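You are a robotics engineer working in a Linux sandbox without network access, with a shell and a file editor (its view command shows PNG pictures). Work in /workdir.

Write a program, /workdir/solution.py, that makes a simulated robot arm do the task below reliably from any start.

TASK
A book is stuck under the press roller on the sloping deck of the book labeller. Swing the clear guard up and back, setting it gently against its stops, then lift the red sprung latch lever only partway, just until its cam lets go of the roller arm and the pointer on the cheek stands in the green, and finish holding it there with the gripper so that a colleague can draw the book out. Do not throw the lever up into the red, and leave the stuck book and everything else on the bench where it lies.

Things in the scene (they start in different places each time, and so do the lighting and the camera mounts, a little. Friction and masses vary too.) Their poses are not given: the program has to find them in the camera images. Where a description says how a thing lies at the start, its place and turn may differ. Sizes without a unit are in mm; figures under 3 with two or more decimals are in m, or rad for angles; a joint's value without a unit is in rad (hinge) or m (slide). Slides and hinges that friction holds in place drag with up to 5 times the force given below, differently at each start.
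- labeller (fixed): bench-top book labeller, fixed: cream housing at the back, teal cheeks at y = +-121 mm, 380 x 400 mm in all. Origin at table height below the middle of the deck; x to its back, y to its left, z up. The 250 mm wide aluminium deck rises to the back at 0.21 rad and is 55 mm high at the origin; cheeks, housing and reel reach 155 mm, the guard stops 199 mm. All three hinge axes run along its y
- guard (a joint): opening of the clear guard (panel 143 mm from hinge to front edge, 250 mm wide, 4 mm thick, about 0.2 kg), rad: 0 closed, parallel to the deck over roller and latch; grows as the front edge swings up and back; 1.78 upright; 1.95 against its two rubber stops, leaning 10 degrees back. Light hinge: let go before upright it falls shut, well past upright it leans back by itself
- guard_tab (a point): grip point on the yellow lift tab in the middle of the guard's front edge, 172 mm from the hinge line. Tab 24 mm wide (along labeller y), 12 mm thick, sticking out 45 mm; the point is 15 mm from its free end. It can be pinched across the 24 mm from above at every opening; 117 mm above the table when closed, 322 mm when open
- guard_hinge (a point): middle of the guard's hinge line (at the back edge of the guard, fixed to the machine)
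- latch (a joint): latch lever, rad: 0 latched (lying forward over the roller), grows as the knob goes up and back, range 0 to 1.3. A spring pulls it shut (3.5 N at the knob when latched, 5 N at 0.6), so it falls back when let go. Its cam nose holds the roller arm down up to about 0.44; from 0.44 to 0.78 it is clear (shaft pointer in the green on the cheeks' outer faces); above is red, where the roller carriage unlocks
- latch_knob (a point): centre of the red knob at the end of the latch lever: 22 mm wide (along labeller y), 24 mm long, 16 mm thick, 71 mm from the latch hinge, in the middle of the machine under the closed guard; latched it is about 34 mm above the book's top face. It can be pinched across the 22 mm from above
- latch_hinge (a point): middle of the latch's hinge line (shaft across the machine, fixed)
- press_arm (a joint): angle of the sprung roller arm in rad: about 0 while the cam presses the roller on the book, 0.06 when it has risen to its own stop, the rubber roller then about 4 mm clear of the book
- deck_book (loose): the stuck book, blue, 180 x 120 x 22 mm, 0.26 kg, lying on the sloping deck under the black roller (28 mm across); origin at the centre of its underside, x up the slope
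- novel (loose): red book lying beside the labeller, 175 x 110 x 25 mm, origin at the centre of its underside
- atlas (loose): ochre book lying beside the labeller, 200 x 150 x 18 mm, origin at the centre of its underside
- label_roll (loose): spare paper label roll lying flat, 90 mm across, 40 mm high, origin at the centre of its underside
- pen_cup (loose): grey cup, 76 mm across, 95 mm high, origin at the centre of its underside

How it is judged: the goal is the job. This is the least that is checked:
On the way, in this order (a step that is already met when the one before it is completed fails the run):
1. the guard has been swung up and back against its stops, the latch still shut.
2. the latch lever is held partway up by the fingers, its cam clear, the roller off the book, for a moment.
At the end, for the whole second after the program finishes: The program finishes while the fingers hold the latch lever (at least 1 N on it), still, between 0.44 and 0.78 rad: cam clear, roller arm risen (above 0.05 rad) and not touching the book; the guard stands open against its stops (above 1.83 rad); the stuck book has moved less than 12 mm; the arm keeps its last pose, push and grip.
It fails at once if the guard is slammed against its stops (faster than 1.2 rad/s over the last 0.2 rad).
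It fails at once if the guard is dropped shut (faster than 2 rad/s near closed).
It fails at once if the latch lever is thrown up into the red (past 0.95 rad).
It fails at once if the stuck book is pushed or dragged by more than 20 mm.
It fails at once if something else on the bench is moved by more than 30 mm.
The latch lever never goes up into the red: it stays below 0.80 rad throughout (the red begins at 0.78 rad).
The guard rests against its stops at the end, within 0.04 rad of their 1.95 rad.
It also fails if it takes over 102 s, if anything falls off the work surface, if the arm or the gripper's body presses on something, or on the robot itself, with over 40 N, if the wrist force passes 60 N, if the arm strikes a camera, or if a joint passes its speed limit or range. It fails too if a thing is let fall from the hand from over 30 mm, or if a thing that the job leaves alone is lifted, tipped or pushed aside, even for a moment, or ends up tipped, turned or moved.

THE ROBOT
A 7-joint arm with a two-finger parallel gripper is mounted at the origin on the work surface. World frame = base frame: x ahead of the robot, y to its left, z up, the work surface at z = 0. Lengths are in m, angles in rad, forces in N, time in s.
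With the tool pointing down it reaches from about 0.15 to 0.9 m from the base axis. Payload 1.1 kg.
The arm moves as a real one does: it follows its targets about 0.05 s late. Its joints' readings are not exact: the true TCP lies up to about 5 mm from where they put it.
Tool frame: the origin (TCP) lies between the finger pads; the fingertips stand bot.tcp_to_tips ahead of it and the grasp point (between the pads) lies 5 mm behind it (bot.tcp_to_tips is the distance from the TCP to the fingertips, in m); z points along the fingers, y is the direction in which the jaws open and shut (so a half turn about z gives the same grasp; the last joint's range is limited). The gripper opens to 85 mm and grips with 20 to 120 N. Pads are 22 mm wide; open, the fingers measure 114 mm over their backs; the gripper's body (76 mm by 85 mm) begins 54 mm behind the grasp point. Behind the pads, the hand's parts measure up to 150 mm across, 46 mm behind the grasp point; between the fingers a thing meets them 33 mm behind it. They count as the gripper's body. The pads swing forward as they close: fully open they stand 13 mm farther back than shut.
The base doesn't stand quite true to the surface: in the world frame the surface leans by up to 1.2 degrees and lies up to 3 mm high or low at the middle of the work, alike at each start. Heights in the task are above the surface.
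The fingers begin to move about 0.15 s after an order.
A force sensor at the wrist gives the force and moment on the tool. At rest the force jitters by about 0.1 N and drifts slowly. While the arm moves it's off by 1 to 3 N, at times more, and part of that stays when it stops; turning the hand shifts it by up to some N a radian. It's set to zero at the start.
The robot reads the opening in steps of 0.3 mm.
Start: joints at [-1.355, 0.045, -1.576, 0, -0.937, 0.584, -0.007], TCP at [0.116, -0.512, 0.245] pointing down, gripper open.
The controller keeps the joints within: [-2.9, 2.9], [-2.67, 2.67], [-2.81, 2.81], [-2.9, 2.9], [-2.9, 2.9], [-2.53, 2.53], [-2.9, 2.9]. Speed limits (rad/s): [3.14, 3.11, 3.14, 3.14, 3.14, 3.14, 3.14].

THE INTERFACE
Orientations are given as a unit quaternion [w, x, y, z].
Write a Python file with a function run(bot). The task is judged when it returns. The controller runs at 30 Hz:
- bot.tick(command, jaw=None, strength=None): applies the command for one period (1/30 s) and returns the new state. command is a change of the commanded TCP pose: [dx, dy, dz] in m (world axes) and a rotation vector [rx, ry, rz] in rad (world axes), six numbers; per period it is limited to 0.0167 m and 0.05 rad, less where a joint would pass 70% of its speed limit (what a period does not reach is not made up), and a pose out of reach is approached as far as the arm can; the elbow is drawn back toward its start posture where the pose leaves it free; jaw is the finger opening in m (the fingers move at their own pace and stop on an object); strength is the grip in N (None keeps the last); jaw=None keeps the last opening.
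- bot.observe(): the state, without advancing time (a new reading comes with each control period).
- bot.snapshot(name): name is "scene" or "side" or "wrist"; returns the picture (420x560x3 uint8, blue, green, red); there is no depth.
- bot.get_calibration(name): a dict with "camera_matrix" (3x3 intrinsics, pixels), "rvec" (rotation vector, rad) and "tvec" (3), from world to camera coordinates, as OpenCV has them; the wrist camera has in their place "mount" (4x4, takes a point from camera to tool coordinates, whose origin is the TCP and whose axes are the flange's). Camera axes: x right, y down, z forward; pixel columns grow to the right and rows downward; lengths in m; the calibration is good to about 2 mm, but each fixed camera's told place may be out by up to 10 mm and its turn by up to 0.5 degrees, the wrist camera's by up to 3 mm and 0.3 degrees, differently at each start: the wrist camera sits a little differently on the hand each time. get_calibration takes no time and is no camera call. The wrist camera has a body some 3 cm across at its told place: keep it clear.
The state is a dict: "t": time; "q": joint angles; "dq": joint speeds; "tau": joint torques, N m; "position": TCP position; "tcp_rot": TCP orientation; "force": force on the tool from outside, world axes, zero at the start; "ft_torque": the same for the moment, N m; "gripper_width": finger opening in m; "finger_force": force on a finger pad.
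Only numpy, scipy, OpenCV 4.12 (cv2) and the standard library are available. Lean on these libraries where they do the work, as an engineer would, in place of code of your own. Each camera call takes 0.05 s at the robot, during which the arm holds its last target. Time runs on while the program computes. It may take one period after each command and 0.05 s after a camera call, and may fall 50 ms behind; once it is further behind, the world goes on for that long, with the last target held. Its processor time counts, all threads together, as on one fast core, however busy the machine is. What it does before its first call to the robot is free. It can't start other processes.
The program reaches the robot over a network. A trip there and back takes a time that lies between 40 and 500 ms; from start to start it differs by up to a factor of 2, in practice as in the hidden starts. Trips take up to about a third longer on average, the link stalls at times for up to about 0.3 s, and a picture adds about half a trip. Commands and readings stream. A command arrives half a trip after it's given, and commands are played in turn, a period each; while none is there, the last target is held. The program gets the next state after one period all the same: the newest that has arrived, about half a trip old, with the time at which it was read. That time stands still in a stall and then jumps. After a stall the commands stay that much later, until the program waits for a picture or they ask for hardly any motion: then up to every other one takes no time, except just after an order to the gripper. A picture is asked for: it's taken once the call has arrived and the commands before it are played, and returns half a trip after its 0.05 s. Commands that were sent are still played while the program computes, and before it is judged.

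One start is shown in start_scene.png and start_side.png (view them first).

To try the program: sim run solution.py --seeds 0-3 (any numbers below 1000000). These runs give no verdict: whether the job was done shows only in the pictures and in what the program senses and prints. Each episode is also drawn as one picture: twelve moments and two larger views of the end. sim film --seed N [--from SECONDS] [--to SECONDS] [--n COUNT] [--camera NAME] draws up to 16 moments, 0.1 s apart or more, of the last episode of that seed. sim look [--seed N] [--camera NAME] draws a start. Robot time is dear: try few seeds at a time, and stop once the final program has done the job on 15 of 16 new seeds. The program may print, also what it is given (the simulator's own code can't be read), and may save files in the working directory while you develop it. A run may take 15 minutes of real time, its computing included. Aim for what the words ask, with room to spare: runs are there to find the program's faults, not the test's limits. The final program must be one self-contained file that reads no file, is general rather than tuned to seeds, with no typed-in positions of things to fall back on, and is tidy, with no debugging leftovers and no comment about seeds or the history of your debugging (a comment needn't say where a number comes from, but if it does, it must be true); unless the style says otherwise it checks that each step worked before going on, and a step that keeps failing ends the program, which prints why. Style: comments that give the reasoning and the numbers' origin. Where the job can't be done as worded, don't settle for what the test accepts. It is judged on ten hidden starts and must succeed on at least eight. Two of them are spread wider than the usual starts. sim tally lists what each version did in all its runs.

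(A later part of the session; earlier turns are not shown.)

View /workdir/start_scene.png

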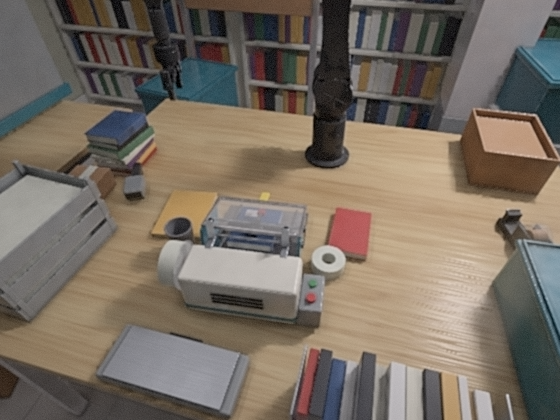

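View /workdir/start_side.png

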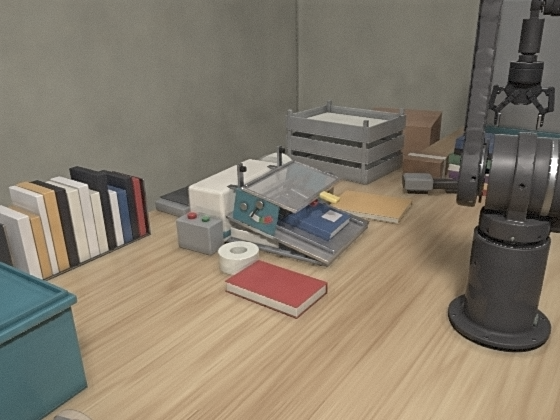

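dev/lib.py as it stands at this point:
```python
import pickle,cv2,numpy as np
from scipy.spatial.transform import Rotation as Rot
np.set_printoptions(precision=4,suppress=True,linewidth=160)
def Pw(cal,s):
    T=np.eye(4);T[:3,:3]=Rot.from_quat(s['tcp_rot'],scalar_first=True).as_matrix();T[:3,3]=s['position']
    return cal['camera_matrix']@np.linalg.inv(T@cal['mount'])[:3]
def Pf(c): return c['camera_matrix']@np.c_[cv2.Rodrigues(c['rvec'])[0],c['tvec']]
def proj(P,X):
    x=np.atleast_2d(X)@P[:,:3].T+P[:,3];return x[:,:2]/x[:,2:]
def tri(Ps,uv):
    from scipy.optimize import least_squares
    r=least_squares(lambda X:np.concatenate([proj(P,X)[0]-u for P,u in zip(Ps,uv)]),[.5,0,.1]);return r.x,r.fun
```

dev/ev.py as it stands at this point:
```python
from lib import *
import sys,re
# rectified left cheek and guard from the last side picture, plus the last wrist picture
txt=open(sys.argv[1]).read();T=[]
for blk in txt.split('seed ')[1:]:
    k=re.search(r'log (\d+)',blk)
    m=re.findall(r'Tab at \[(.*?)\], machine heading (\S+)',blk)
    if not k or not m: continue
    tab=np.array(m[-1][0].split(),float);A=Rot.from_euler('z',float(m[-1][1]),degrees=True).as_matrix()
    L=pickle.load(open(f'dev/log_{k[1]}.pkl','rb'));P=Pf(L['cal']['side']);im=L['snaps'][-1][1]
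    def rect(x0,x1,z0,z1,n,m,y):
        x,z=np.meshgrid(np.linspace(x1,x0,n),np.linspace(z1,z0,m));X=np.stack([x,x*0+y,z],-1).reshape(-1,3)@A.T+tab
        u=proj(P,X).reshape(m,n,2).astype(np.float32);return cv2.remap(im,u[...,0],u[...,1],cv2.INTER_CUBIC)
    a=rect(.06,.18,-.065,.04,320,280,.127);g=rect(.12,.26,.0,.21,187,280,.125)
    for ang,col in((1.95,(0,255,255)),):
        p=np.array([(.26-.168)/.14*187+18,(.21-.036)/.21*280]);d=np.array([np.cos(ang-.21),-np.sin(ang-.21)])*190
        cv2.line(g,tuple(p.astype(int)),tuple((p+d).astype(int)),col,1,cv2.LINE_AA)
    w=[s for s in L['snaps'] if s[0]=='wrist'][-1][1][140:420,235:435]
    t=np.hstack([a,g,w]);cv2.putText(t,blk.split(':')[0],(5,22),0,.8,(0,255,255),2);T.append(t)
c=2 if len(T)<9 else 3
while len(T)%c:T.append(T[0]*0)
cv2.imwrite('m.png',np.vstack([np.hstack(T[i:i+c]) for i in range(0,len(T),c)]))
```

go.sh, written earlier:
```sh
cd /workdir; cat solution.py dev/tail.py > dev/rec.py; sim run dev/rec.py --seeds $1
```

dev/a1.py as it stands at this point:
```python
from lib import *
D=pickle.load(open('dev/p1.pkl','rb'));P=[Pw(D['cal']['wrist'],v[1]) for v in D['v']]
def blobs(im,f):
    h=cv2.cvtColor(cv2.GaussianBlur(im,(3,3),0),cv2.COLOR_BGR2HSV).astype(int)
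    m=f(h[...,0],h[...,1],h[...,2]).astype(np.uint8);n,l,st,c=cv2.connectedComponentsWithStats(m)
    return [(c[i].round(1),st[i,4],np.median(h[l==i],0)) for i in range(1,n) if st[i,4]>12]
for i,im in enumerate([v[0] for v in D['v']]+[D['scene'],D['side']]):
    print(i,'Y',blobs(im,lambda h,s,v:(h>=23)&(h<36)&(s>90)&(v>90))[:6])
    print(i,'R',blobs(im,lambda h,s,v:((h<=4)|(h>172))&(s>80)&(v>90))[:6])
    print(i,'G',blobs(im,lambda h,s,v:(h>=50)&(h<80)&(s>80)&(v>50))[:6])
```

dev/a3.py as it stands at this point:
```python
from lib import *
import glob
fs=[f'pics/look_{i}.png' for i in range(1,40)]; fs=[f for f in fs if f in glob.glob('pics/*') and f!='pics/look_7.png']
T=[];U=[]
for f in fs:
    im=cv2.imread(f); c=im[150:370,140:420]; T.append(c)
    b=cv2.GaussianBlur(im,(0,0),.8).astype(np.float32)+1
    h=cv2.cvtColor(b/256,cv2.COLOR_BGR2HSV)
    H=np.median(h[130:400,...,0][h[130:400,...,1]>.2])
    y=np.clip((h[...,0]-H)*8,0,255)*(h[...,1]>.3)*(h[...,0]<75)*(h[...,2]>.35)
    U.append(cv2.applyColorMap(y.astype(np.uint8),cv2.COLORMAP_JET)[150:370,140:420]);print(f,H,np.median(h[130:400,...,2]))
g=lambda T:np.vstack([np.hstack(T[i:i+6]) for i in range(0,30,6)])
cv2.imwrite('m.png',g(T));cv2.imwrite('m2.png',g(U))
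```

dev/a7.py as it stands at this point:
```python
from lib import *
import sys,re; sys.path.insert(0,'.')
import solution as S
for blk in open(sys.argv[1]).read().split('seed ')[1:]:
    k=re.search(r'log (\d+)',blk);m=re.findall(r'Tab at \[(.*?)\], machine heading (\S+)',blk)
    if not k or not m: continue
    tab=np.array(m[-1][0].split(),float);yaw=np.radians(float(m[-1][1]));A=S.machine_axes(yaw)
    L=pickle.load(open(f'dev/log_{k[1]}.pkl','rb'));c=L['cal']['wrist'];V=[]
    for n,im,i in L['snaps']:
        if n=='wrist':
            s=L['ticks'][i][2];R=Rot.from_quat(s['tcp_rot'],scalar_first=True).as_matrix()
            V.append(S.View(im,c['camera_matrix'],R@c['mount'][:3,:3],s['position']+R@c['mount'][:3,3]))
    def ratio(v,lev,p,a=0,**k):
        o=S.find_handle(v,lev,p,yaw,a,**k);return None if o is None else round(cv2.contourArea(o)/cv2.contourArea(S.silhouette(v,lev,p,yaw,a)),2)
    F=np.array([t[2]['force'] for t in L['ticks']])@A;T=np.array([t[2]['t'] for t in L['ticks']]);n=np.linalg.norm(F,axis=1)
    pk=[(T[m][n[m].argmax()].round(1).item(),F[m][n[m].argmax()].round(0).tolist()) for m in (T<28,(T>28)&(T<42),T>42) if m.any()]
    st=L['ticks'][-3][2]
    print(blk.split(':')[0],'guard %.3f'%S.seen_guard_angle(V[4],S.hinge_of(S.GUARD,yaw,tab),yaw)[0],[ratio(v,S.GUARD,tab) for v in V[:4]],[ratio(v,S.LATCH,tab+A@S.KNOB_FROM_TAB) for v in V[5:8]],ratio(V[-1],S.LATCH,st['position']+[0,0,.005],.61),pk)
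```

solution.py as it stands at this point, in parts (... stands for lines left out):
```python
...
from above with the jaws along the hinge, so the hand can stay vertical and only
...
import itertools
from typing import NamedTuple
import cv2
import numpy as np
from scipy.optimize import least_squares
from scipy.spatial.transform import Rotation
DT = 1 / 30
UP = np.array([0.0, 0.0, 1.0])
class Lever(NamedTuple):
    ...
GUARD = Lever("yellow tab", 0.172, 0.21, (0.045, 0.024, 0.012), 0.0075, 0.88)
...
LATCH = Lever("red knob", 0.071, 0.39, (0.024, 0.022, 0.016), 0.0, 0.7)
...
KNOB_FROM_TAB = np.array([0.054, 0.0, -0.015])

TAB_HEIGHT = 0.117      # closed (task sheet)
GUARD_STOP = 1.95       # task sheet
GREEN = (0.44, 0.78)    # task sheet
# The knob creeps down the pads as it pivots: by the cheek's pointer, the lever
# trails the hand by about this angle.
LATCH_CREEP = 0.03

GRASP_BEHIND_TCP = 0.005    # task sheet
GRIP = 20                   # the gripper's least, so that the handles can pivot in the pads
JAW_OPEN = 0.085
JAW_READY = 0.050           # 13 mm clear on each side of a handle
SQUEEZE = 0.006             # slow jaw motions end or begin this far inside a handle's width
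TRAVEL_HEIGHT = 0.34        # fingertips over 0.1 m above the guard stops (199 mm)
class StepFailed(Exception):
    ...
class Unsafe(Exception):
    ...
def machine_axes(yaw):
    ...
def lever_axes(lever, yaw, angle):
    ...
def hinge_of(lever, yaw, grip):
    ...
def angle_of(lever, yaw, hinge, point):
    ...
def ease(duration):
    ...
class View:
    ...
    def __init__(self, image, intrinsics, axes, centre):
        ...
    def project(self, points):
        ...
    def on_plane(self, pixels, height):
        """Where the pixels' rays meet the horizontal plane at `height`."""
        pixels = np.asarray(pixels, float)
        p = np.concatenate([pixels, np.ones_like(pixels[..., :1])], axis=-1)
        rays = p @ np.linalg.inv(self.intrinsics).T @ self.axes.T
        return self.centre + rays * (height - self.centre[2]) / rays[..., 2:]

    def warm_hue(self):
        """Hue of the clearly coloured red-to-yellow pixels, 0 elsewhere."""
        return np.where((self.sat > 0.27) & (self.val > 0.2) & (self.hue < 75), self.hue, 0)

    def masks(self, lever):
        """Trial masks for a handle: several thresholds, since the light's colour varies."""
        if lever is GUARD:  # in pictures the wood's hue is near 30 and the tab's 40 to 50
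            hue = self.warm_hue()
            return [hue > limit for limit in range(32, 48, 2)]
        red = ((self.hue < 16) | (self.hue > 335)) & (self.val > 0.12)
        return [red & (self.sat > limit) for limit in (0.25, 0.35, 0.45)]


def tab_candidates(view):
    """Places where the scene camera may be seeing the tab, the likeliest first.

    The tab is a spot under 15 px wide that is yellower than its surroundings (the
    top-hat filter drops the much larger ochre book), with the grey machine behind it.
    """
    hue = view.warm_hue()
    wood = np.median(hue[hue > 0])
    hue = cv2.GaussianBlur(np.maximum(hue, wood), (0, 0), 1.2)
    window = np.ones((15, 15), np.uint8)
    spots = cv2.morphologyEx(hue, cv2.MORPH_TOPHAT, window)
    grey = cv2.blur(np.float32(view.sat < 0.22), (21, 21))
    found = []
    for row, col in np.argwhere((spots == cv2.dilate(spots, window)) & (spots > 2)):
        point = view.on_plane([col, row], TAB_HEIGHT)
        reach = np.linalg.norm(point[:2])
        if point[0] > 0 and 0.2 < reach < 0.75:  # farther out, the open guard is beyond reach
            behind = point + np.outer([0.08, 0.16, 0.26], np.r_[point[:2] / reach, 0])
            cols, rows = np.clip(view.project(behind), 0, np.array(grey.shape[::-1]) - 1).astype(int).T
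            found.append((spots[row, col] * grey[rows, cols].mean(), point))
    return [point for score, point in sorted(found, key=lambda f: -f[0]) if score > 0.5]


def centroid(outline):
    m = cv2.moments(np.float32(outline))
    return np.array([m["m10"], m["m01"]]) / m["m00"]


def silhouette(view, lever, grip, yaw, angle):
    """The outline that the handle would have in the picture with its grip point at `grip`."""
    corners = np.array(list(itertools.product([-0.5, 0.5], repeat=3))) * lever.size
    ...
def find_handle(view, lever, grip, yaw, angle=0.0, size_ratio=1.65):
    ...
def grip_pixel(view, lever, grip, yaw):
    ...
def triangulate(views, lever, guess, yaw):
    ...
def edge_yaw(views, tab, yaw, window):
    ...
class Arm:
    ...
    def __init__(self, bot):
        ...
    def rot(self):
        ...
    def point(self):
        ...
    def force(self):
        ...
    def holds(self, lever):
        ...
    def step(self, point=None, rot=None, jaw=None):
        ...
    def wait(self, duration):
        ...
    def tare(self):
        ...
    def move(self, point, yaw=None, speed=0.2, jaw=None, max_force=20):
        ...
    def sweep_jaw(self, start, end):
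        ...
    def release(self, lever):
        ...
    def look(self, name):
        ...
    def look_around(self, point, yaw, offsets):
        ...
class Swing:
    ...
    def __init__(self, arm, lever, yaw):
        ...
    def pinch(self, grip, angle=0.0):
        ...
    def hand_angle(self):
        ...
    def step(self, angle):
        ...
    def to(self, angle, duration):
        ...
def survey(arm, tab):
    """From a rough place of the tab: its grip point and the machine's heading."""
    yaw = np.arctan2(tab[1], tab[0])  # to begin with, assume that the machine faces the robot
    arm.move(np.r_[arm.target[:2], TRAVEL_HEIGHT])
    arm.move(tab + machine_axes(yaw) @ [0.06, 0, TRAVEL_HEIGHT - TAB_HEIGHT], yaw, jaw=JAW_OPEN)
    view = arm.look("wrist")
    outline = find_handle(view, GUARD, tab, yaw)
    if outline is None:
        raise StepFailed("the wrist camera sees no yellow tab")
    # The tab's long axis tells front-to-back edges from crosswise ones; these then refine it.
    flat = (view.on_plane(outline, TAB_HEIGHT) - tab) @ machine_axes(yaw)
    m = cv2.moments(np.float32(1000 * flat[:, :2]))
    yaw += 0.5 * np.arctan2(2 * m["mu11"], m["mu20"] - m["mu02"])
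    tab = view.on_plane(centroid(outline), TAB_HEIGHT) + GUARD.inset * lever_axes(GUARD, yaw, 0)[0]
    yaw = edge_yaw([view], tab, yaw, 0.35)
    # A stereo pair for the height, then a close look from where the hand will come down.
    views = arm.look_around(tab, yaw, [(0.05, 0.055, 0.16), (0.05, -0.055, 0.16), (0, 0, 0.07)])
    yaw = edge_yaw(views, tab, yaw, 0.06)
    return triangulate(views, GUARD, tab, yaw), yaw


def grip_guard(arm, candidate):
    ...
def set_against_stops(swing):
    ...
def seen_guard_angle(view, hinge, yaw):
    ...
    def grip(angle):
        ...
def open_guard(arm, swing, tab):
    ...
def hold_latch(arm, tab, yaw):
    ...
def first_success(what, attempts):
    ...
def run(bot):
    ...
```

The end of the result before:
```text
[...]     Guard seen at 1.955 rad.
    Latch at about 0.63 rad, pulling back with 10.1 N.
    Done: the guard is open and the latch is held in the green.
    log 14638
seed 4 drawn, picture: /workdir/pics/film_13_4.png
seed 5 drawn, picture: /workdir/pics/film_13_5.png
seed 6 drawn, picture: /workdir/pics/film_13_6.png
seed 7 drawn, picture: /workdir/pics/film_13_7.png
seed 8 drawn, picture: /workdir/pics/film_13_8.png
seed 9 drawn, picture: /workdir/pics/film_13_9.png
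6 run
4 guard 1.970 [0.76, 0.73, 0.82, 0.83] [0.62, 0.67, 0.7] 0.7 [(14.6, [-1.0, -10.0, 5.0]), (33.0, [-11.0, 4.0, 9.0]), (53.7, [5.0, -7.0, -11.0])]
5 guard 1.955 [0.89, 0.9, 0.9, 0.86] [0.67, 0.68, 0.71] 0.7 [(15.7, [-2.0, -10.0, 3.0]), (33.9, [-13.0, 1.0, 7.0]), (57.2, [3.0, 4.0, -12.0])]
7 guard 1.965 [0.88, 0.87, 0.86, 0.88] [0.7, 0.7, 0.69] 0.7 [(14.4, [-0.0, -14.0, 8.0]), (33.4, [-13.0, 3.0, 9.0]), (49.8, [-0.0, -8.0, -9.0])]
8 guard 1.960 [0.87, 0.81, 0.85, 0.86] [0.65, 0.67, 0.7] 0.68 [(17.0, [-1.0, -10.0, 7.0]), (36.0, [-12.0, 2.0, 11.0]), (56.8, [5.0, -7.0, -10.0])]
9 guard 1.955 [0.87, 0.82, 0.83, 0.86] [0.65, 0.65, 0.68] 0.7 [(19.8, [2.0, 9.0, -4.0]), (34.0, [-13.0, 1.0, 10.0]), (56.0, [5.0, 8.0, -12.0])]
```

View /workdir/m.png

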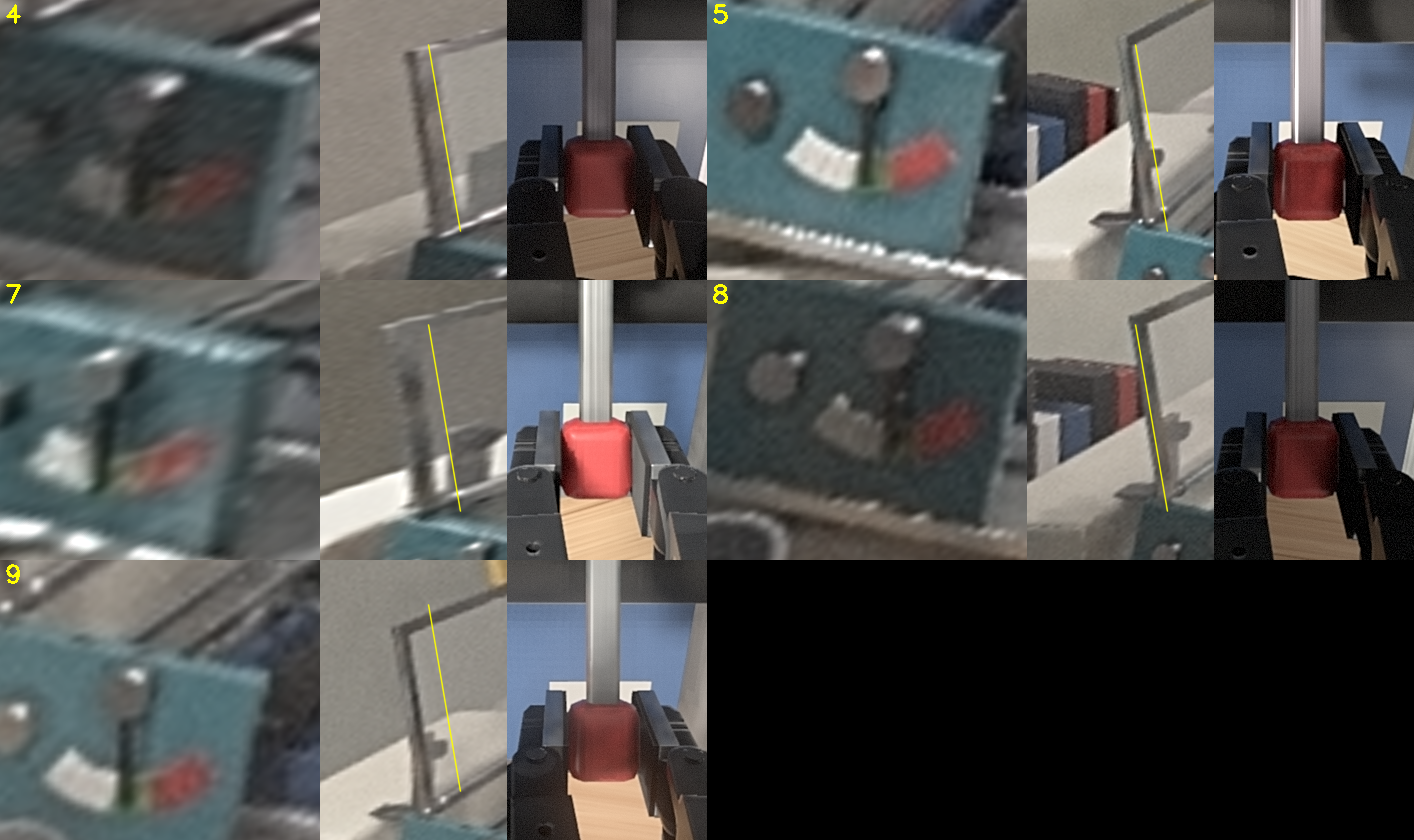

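```bash
cd /workdir; cat > dev/a8.py <<'E'
from lib import *
import sys; sys.path.insert(0,'.')
import solution as S
L=pickle.load(open(f'dev/log_{sys.argv[1]}.pkl','rb'))
im=L['snaps'][1][1];v=S.View(im,None,None,None)
c=L['cal']['scene'];ax=cv2.Rodrigues(c['rvec'])[0].T
print(S.tab_candidates(S.View(L['snaps'][0][1],c['camera_matrix'],ax,-ax@c['tvec'])))
j=lambda x:cv2.applyColorMap(np.uint8(np.clip(x,0,255)),cv2.COLORMAP_JET)
cv2.imwrite('m.png',np.vstack([np.hstack([L['snaps'][0][1],im]),np.hstack([j((v.hue-20)*7),j(v.sat*400)])]))
print(v.hue[200:290:10,270:330:6].round(),v.sat[200:290:10,270:330:6].round(2))
E
python3 dev/a8.py 51055
```

View /workdir/m.png

```text
[array([ 0.4531, -0.0452,  0.117 ]), array([ 0.4187, -0.1811,  0.117 ]), array([ 0.5373, -0.2244,  0.117 ])]
[[300. 333. 343.   2.  16.  17.  14.  16.  14. 346.]
 [  7. 341.  11.  10.  15.  20.  24.  28.  30.  31.]
 [ 22.  26.  28.  30.  27.  29.  29.  31.  29.  28.]
 [228. 229. 255.  44.  42.  42.  42.  43.  33.  29.]
 [229. 230.  37.  43.  40.  41.  41.  43. 229. 227.]
 [ 28.  28.  41.  42.  41.  41.  42.  40.   0. 291.]
 [ 29.  36.  43.  42.  41.  41.  43.  39.  28.  28.]
 [ 30.  30.  38.  40.  41.  41.  40.  29.  29.  29.]
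 [ 28.  28.  29.  28.  28.  28.  28.  29.  29.  29.]] [[0.01 0.01 0.01 0.02 0.14 0.17 0.17 0.17 0.04 0.01]
 [0.03 0.03 0.04 0.08 0.13 0.12 0.1  0.09 0.09 0.09]
 [0.04 0.04 0.05 0.05 0.05 0.05 0.05 0.05 0.04 0.04]
 [0.09 0.09 0.03 0.43 0.26 0.27 0.31 0.38 0.12 0.09]
 [0.08 0.08 0.12 0.35 0.24 0.23 0.26 0.37 0.08 0.1 ]
 [0.05 0.05 0.26 0.28 0.24 0.25 0.29 0.13 0.02 0.02]
 [0.13 0.08 0.46 0.28 0.26 0.26 0.36 0.06 0.05 0.05]
 [0.31 0.31 0.37 0.34 0.31 0.31 0.41 0.29 0.28 0.29]
 [0.31 0.31 0.32 0.32 0.33 0.33 0.33 0.33 0.32 0.31]]
```

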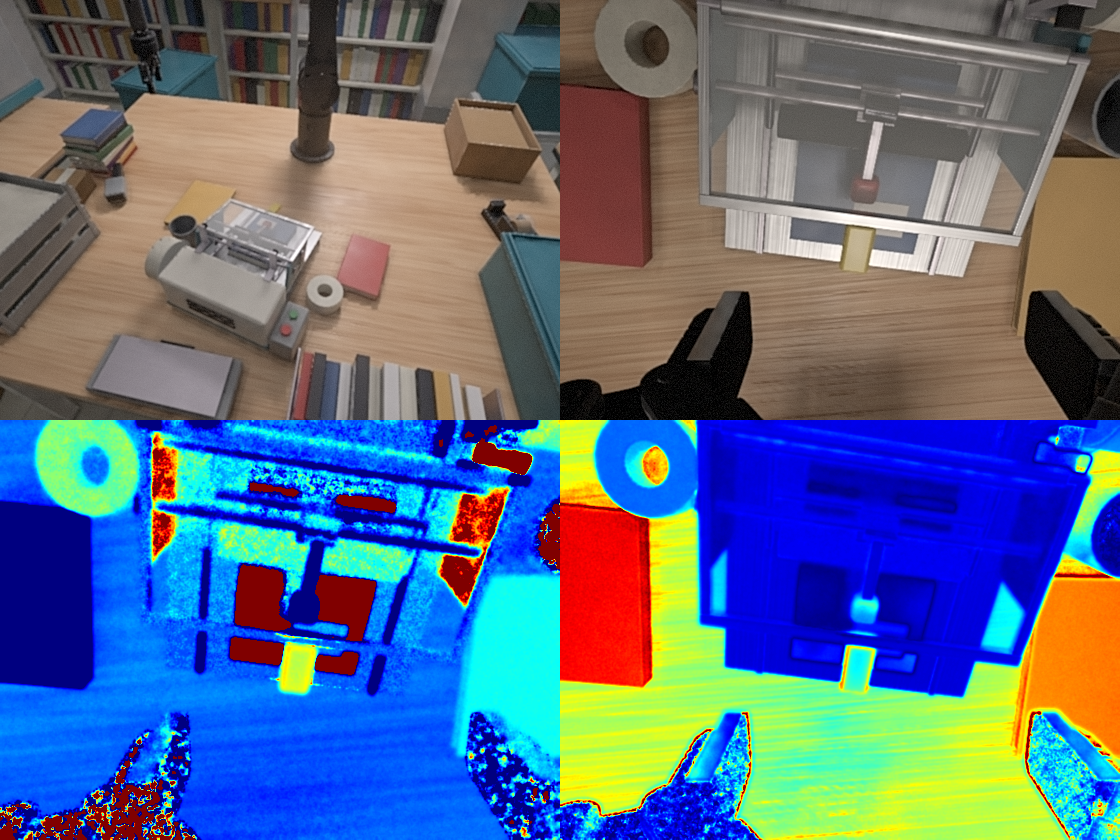

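```bash
cd /workdir; python3 - <<'E'
s=open('solution.py').read()
def rep(a,b):
    global s
    assert s.count(a)==1,a
    s=s.replace(a,b)
a=s.index("    def warm_hue");b=s.index("def tab_candidates")
s=s[:a]+'''    def warm_hue(self, min_sat):
        """Hue of the coloured red-to-yellow pixels, 0 elsewhere."""
        return np.where((self.sat > min_sat) & (self.val > 0.15) & (self.hue < 75), self.hue, 0)

    def masks(self, lever):
        """Trial masks for a handle: the light's colour varies, and glare can halve the saturation."""
        if lever is GUARD:  # in pictures the wood's hue is near 30 and the tab's 40 to 50
            hues = [self.warm_hue(min_sat) for min_sat in (0.28, 0.2, 0.13)]
            return [hue > limit for hue in hues for limit in range(32, 48, 2)]
        red = ((self.hue < 16) | (self.hue > 335)) & (self.val > 0.08)
        return [red & (self.sat > min_sat) for min_sat in (0.45, 0.35, 0.25, 0.15)]


'''+s[b:]
rep("hue = view.warm_hue()","hue = view.warm_hue(0.22)")
rep('''    arm.move(tab + machine_axes(yaw) @ [0.06, 0, TRAVEL_HEIGHT - TAB_HEIGHT], yaw, jaw=JAW_OPEN)
    view = arm.look("wrist")
    outline = find_handle(view, GUARD, tab, yaw)
    if outline is None:
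''','''    for back, left in ((0.06, 0), (0, 0.07)):  # glare on the tab goes with the viewpoint
        arm.move(tab + machine_axes(yaw) @ [back, left, TRAVEL_HEIGHT - TAB_HEIGHT], yaw, jaw=JAW_OPEN)
        view = arm.look("wrist")
        outline = find_handle(view, GUARD, tab, yaw)
        if outline is not None:
            break
    else:
''')
open('solution.py','w').write(s)
E
for s in $(seq 100 159); do sim look --seed $s; done > dev/looks.txt
cat > dev/a9.py <<'E'
from lib import *
import sys,glob,time; sys.path.insert(0,'.')
import solution as S
c=pickle.load(open('dev/p1.pkl','rb'))['cal']['scene'];ax=cv2.Rodrigues(c['rvec'])[0].T
T=[];Q=[]
for f in sorted(glob.glob('pics/look_*.png'),key=lambda f:int(f[10:-4])):
    if f=='pics/look_7.png':continue
    im=cv2.imread(f);v=S.View(im,c['camera_matrix'],ax,-ax@c['tvec']);C=S.tab_candidates(v);Q.append(C[0])
    u=v.project(C[0]).round().astype(int);t=im[u[1]-35:u[1]+65,u[0]-55:u[0]+55].copy();cv2.circle(t,(55,35),11,(255,0,255),1);cv2.putText(t,f[10:-4],(2,12),0,.4,(0,0,0));T.append(t)
print(len(T),np.min(Q,0),np.max(Q,0))
cv2.imwrite('m.png',np.vstack([np.hstack(T[i:i+15]) for i in range(0,90,15)]))
L=pickle.load(open('dev/log_51055.pkl','rb'));cw=L['cal']['wrist'];n,im,i=L['snaps'][1];s=L['ticks'][i][2];R=Rot.from_quat(s['tcp_rot'],scalar_first=True).as_matrix()
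v=S.View(im,cw['camera_matrix'],R@cw['mount'][:3,:3],s['position']+R@cw['mount'][:3,3]);t=time.time();o=S.find_handle(v,S.GUARD,np.array([.4531,-.0452,.117]),-.1);print(S.centroid(o),cv2.contourArea(o),time.time()-t)
E
python3 dev/a9.py; python3 dev/a7.py dev/o2.txt | cut -c1-80
```

View /workdir/m.png

```text
90 [ 0.184  -0.6447  0.117 ] [0.5167 0.1934 0.117 ]
[296.5022 249.6377] 1496.0 0.019655704498291016
4 guard 1.965 [0.85, 0.78, 0.87, 0.86] [0.68, 0.69, 0.7] 0.68 [(14.6, [-1.0, -10
5 guard 1.955 [0.88, 0.88, 0.88, 0.88] [0.69, 0.71, 0.71] 0.71 [(15.7, [-2.0, -1
7 guard 1.965 [0.88, 0.88, 0.87, 0.88] [0.7, 0.7, 0.69] 0.71 [(14.4, [-0.0, -14.
8 guard 1.955 [0.87, 0.86, 0.87, 0.88] [0.67, 0.69, 0.7] 0.69 [(17.0, [-1.0, -10
9 guard 1.955 [0.88, 0.89, 0.87, 0.89] [0.68, 0.68, 0.68] 0.7 [(19.8, [2.0, 9.0,
```

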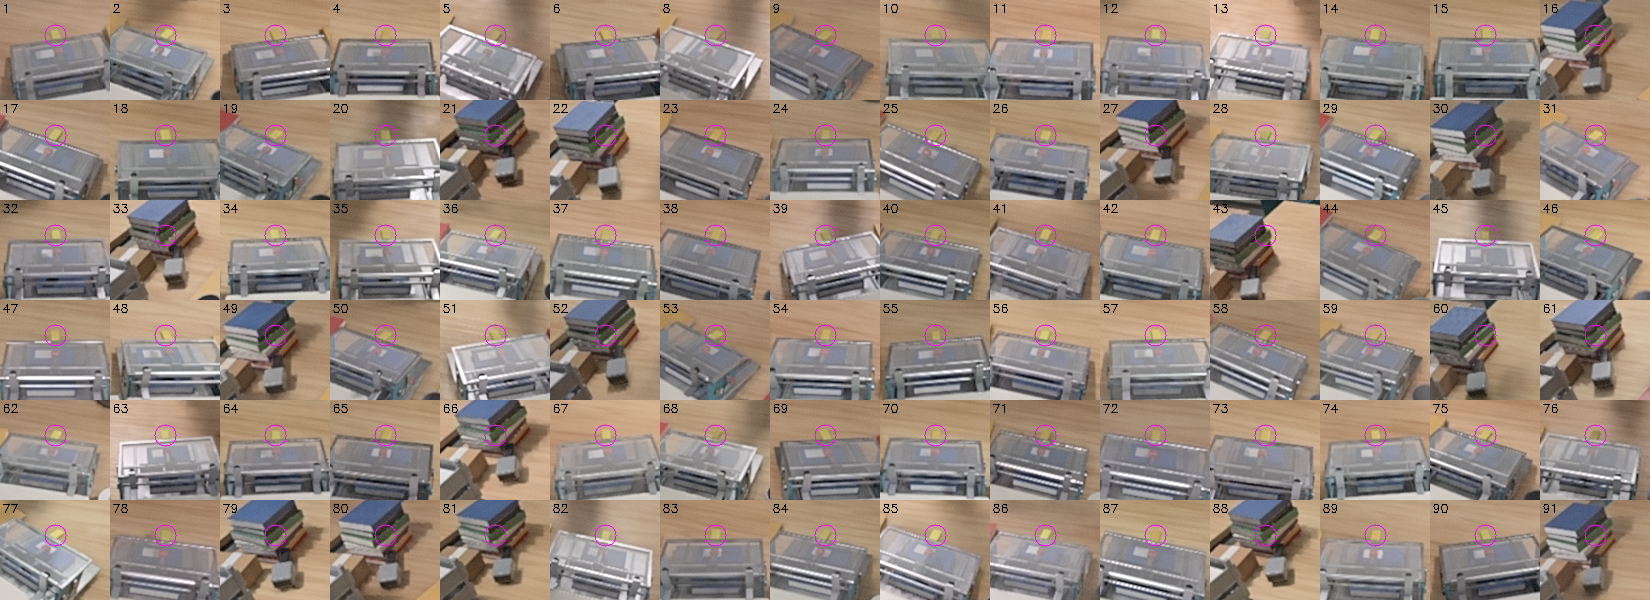

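```bash
cd /workdir; python3 - <<'E'
s=open('solution.py').read()
def rep(a,b):
    global s
    assert s.count(a)==1,a
    s=s.replace(a,b)
a=s.index("def tab_candidates");b=s.index("def centroid")
s=s[:a]+'''def tab_candidates(view):
    """Places where the scene camera may be seeing the tab, the likeliest first.

    The tab is a bright spot under 15 px wide that is yellower than the wood (the top-hat
    filter drops the much larger ochre book), with the grey machine behind it.
    """
    hue = view.warm_hue(0.24)
    wood_hue, wood_val = np.median(hue[hue > 0]), np.median(view.val[hue > 0])
    hue = np.where(view.val > 0.65 * wood_val, np.maximum(hue, wood_hue), wood_hue)
    window = np.ones((15, 15), np.uint8)
    spots = cv2.morphologyEx(cv2.GaussianBlur(hue, (0, 0), 1.2), cv2.MORPH_TOPHAT, window)
    grey = cv2.blur(np.float32(view.sat < 0.22), (11, 11))
    # Points on the guard and housing, near enough the middle to allow for a turned machine.
    body = np.array(list(itertools.product([0.09, 0.15, 0.21], [-0.06, 0, 0.06], [0.02])))
    found = []
    for row, col in np.argwhere((spots == cv2.dilate(spots, window)) & (spots > 2)):
        point = view.on_plane([col, row], TAB_HEIGHT)
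        # Beyond 0.75 m, the open guard would be out of reach.
        if point[0] > 0 and 0.2 < np.linalg.norm(point[:2]) < 0.75:
            behind = view.project(point + body @ machine_axes(np.arctan2(point[1], point[0])).T)
            cols, rows = np.clip(behind, 0, np.array(grey.shape[::-1]) - 1).astype(int).T
            found.append((spots[row, col] * grey[rows, cols].mean() ** 3, point))
    return [point for score, point in sorted(found, key=lambda f: -f[0]) if score > 0.5]


'''+s[b:]
open('solution.py','w').write(s)
E
sed 's/return \[point for score, point in sorted/print([round(float(f[0]),1) for f in sorted(found,key=lambda f:-f[0])[:2]],end=" ");&/' solution.py > dev/soldbg.py
sed -i 's/import solution as S/import soldbg as S/' dev/a9.py; python3 dev/a9.py
```

View /workdir/m.png

```text
[10.5, 2.5] [20.1, 0.2] [13.4, 0.4] [8.1, 0.1] [13.7, 0.5] [13.4, 0.0] [14.8, 0.4] [16.4, 0.5] [20.4, 0.6] [12.7, 0.5] [23.3, 0.2] [23.4, 0.4] [20.6, 1.2] [13.8, 0.1] [11.8, 0.4] [20.2, 0.4] [18.1, 0.3] [14.9, 0.4] [14.6, 0.1] [8.3, 2.4] [14.8, 0.4] [14.2, 0.5] [11.2, 0.0] [9.0, 0.3] [13.0, 0.1] [11.6, 0.3] [19.7, 0.4] [15.3, 0.1] [8.5, 0.4] [15.9, 2.3] [15.6, 0.1] [14.0, 0.4] [15.9, 0.3] [15.0, 0.2] [15.9, 0.4] [19.6, 0.2] [17.4, 0.0] [12.0, 0.8] [14.4, 0.2] [16.9, 0.6] [16.4, 0.7] [11.6, 1.2] [18.7, 0.2] [12.4, 0.1] [19.7, 0.3] [15.3, 0.1] [12.2, 0.2] [14.0, 0.3] [10.3, 0.5] [16.7, 0.1] [11.9, 0.3] [20.3, 1.3] [14.4, 0.5] [6.5, 0.0] [20.3, 0.5] [19.6, 0.1] [6.6, 0.0] [13.8, 0.3] [9.7, 0.1] [8.4, 0.6] [20.5, 0.3] [20.7, 1.3] [11.5, 0.0] [12.2, 0.1] [9.6, 3.2] [9.8, 1.1] [11.4, 0.2] [17.7, 0.0] [8.5, 0.1] [13.6, 0.6] [13.7, 0.0] [13.5, 0.3] [9.0, 1.2] [21.1, 0.5] [14.7, 0.4] [10.8, 0.0] [19.9, 0.4] [12.2, 0.1] [14.9, 0.4] [11.1, 0.4] [19.6, 0.8] [14.9, 0.1] [14.4, 0.2] [17.9, 0.5] [24.1, 0.5] [7.3, 0.0] [9.5, 1.4] [11.7, 0.0] [12.0, 0.0] [8.6, 0.6] 90 [ 0.391 -0.136  0.117] [0.5174 0.1934 0.117 ]
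[296.5022 249.6377] 1496.0 0.015388011932373047
```

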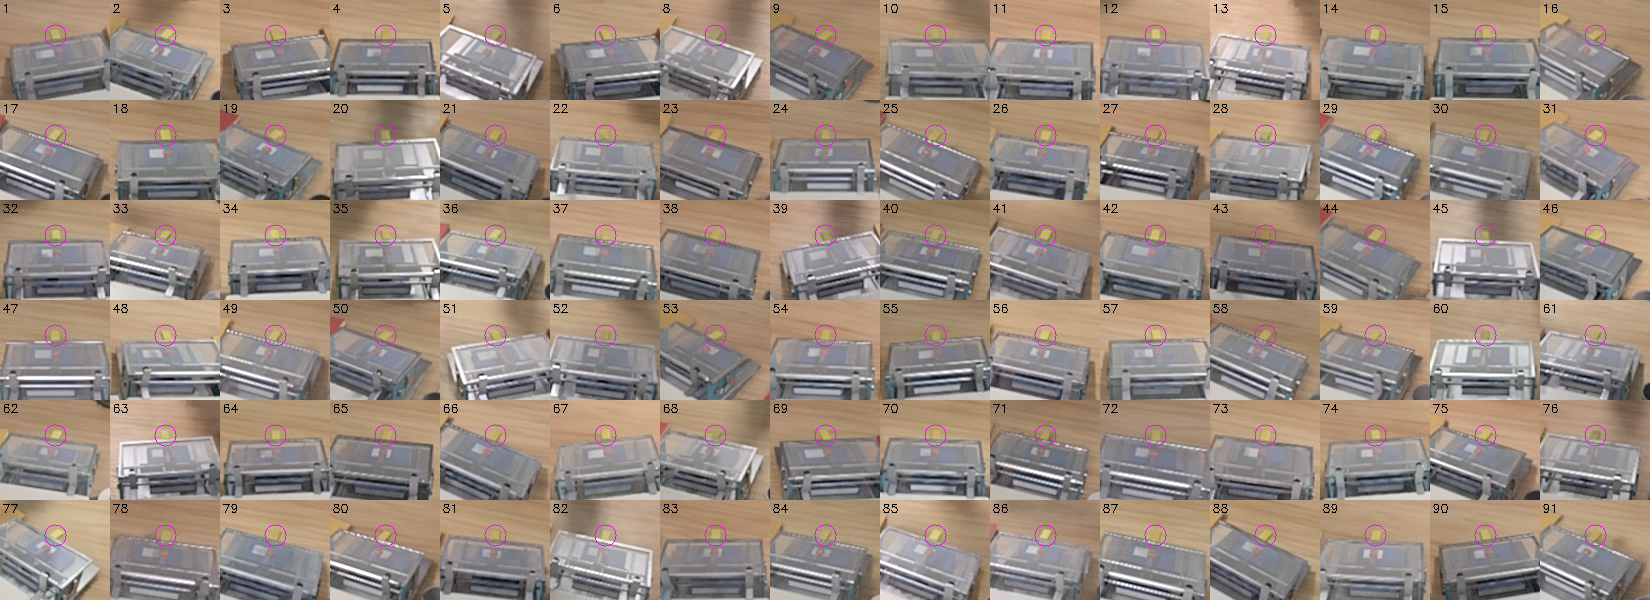

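```bash
cd /workdir; sh dev/go.sh 1,6,111,113,119,121 | tee dev/o3.txt | grep -v drawn; python3 dev/ev.py dev/o3.txt; python3 dev/a7.py dev/o3.txt
sed '/^def run/,$d' solution.py > dev/reach.py; cat >> dev/reach.py <<'E'
def run(bot):
    arm=Arm(bot); arm.move(np.r_[arm.target[:2],.38])
    for p,y in (([.72,0,.38],0),([.78,.1,.38],.5),([.83,0,.38],0),([.33,0,.26],-.7)):
        try: arm.move(np.array(p),y,speed=.25) if p[2]>.3 else (arm.move(np.array([.33,0,.38]),y,speed=.25),arm.move(np.array(p)))
        except StepFailed as e: print(e)
        print(p,arm.point.round(3),arm.state['q'].round(2))
E
sim run dev/reach.py --seeds 1
```

View /workdir/m.png

```text
seed 1: ran (62.98 s)
  peaks (forces smoothed over 0.04 s; joint_speed as a share of its limit): {'wrist_N': 19.1, 'joint_speed': 0.23}
  printed:
    Tab at [ 0.4161 -0.0429  0.1173], machine heading -13.4 degrees.
    Stops felt with the hand at 1.987 rad.
    Guard seen at 1.960 rad.
    Latch at about 0.61 rad, pulling back with 10.0 N.
    Done: the guard is open and the latch is held in the green.
    log 02261
seed 6: ran (58.34 s)
  peaks (forces smoothed over 0.04 s; joint_speed as a share of its limit): {'wrist_N': 13.73, 'joint_speed': 0.23}
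  printed:
    Tab at [ 0.4418 -0.0404  0.119 ], machine heading -13.7 degrees.
    Stops felt with the hand at 1.987 rad.
    Guard seen at 1.965 rad.
    Latch at about 0.60 rad, pulling back with 10.0 N.
    Done: the guard is open and the latch is held in the green.
    log 51055
seed 111: ran (63.16 s)
  peaks (forces smoothed over 0.04 s; joint_speed as a share of its limit): {'wrist_N': 16.64, 'joint_speed': 0.27}
  printed:
    Tab at [0.4079 0.1041 0.118 ], machine heading 4.9 degrees.
    Stops felt with the hand at 1.983 rad.
    Guard seen at 1.950 rad.
    Latch at about 0.60 rad, pulling back with 9.7 N.
    Done: the guard is open and the latch is held in the green.
    log 60067
seed 113: ran (59.65 s, 0.06 s of it while the program computed)
  peaks (forces smoothed over 0.04 s; joint_speed as a share of its limit): {'wrist_N': 16.58, 'joint_speed': 0.25}
  printed:
    Tab at [0.4461 0.0535 0.1183], machine heading 11.1 degrees.
    Stops felt with the hand at 1.968 rad.
    Guard seen at 1.955 rad.
    Latch at about 0.60 rad, pulling back with 10.0 N.
    Done: the guard is open and the latch is held in the green.
    log 63703
seed 119: ran (60.32 s)
  peaks (forces smoothed over 0.04 s; joint_speed as a share of its limit): {'wrist_N': 16.02, 'joint_speed': 0.25}
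  printed:
    Tab at [0.4362 0.0374 0.1173], machine heading 27.1 degrees.
    Stops felt with the hand at 1.986 rad.
    Guard seen at 1.955 rad.
    Latch at about 0.62 rad, pulling back with 8.7 N.
    Done: the guard is open and the latch is held in the green.
    log 05960
seed 121: ran (62.38 s)
  peaks (forces smoothed over 0.04 s; joint_speed as a share of its limit): {'wrist_N': 16.87, 'joint_speed': 0.22}
  printed:
    Tab at [ 0.4062 -0.1523  0.1153], machine heading -18.8 degrees.
    Stops felt with the hand at 1.970 rad.
    Guard seen at 1.955 rad.
    Latch at about 0.61 rad, pulling back with 10.0 N.
    Done: the guard is open and the latch is held in the green.
    log 92944
6 run
1 guard 1.960 [0.88, 0.87, 0.89, 0.88] [0.67, 0.7, 0.69] 0.69 [(16.0, [-3.0, -13.0, 14.0]), (34.9, [-12.0, 3.0, 11.0]), (51.7, [-5.0, -11.0, 8.0])]
6 guard 1.965 [0.89, 0.82, 0.87, 0.88] [0.7, 0.71, 0.7] 0.72 [(18.7, [1.0, -8.0, -3.0]), (33.0, [-12.0, 2.0, 8.0]), (51.6, [4.0, -1.0, -11.0])]
111 guard 1.950 [0.88, 0.84, 0.88, 0.88] [0.67, 0.71, 0.69] 0.67 [(21.3, [1.0, -10.0, -3.0]), (35.6, [-13.0, 1.0, 11.0]), (56.2, [4.0, -1.0, -11.0])]
113 guard 1.955 [0.86, 0.82, 0.86, 0.87] [0.68, 0.71, 0.69] 0.72 [(18.0, [3.0, -8.0, -3.0]), (33.7, [-14.0, 2.0, 10.0]), (52.4, [4.0, -3.0, -11.0])]
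119 guard 1.955 [0.87, 0.87, 0.88, 0.88] [0.69, 0.69, 0.69] 0.72 [(25.0, [-5.0, 4.0, 8.0]), (34.3, [-12.0, -0.0, 11.0]), (55.4, [5.0, 7.0, -10.0])]
121 guard 1.955 [0.88, 0.88, 0.88, 0.88] [0.71, 0.71, 0.69] 0.72 [(16.8, [-0.0, 9.0, 9.0]), (34.1, [-15.0, 2.0, 8.0]), (55.7, [5.0, 2.0, -11.0])]
seed 1: ran (17.54 s)
  peaks (forces smoothed over 0.04 s; joint_speed as a share of its limit): {'wrist_N': 2.16, 'joint_speed': 0.34}
  printed:
    [0.72, 0, 0.38] [0.72  0.    0.381] [-0.01  0.49 -0.81  0.   -0.81  1.02 -0.01]
    [0.78, 0.1, 0.38] [0.78  0.099 0.381] [ 0.12  0.68 -0.57  0.   -0.68  1.21 -0.38]
    [0.83, 0, 0.38] [ 0.83  -0.     0.381] [-0.01  0.83 -0.38  0.   -0.52  1.4  -0.01]
    [0.33, 0, 0.26] [ 0.33  -0.     0.261] [-0.01 -0.45 -1.95 -0.   -1.1   0.54  0.69]
seed 1 drawn, picture: /workdir/pics/film_20_1.png
1 run
```

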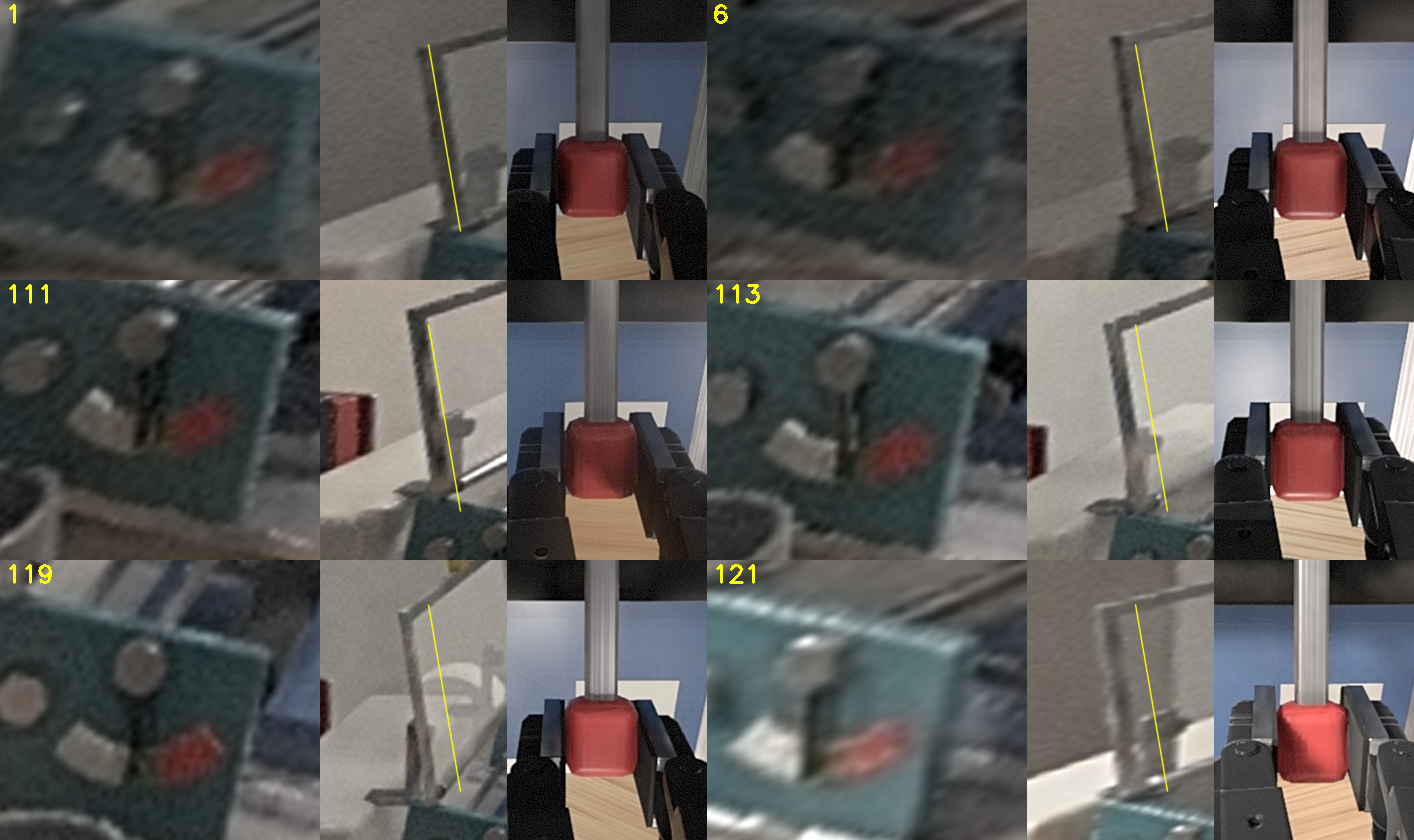

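```bash
cd /workdir; sed -i 's/^LATCH_CREEP = 0.03/LATCH_CREEP = 0.06/' solution.py; cat > dev/a10.py <<'E'
from lib import *
import sys,re; sys.path.insert(0,'.')
import solution as S
T=[]
for blk in open('dev/o3.txt').read().split('seed ')[1:7]:
    k=re.search(r'log (\d+)',blk);m=re.findall(r'Tab at \[(.*?)\], machine heading (\S+)',blk)
    tab=np.array(m[-1][0].split(),float);A=S.machine_axes(np.radians(float(m[-1][1])))
    L=pickle.load(open(f'dev/log_{k[1]}.pkl','rb'));W=[s for s in L['snaps'] if s[0]=='wrist'];col=[]
    for n,im,i in W[-2:]:
        P=Pw(L['cal']['wrist'],L['ticks'][i][2])
        x,y=np.meshgrid(np.linspace(.22,.0,330),np.linspace(.11,-.11,330),indexing='ij');z=-.053+(x-.054)*.213
        u=proj(P,np.stack([x,y,z],-1).reshape(-1,3)@A.T+tab).reshape(330,330,2).astype(np.float32)
        col.append(cv2.remap(im,u[...,0],u[...,1],1))
        # roller length if it were at a fixed height
        q=proj(P,np.array([[.098,0,-.03]])@A.T+tab)[0];r=int(q[1]);row=cv2.GaussianBlur(im,(5,5),0)[r].mean(1)
        print(blk.split(':')[0],end=' ');t=np.median(row[120:260])*1.0+22;a=200
        while a>0 and row[a]<t:a-=1
        b=420
        while b<559 and row[b]<t:b+=1
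        d=(P@np.r_[np.array([.098,0,-.03])@A.T+tab,1])[2];print(a,b,'len %.1f depth %.0f'%((b-a)*d/L['cal']['wrist']['camera_matrix'][0,0]*1e3,d*1e3))
    T.append(np.vstack(col))
cv2.imwrite('m.png',np.hstack(T))
E
python3 dev/a10.py
```

View /workdir/m.png

```text
1 121 507 len 165.0 depth 198
1 93 527 len 168.5 depth 180
6 122 509 len 164.8 depth 197
6 99 539 len 168.9 depth 178
111 110 441 len 141.5 depth 198
111 100 420 len 123.8 depth 179
113 122 509 len 164.6 depth 197
113 100 536 len 168.5 depth 179
119 121 511 len 166.1 depth 197
119 102 536 len 170.6 depth 182
121 111 516 len 173.1 depth 198
121 92 547 len 177.5 depth 180
```

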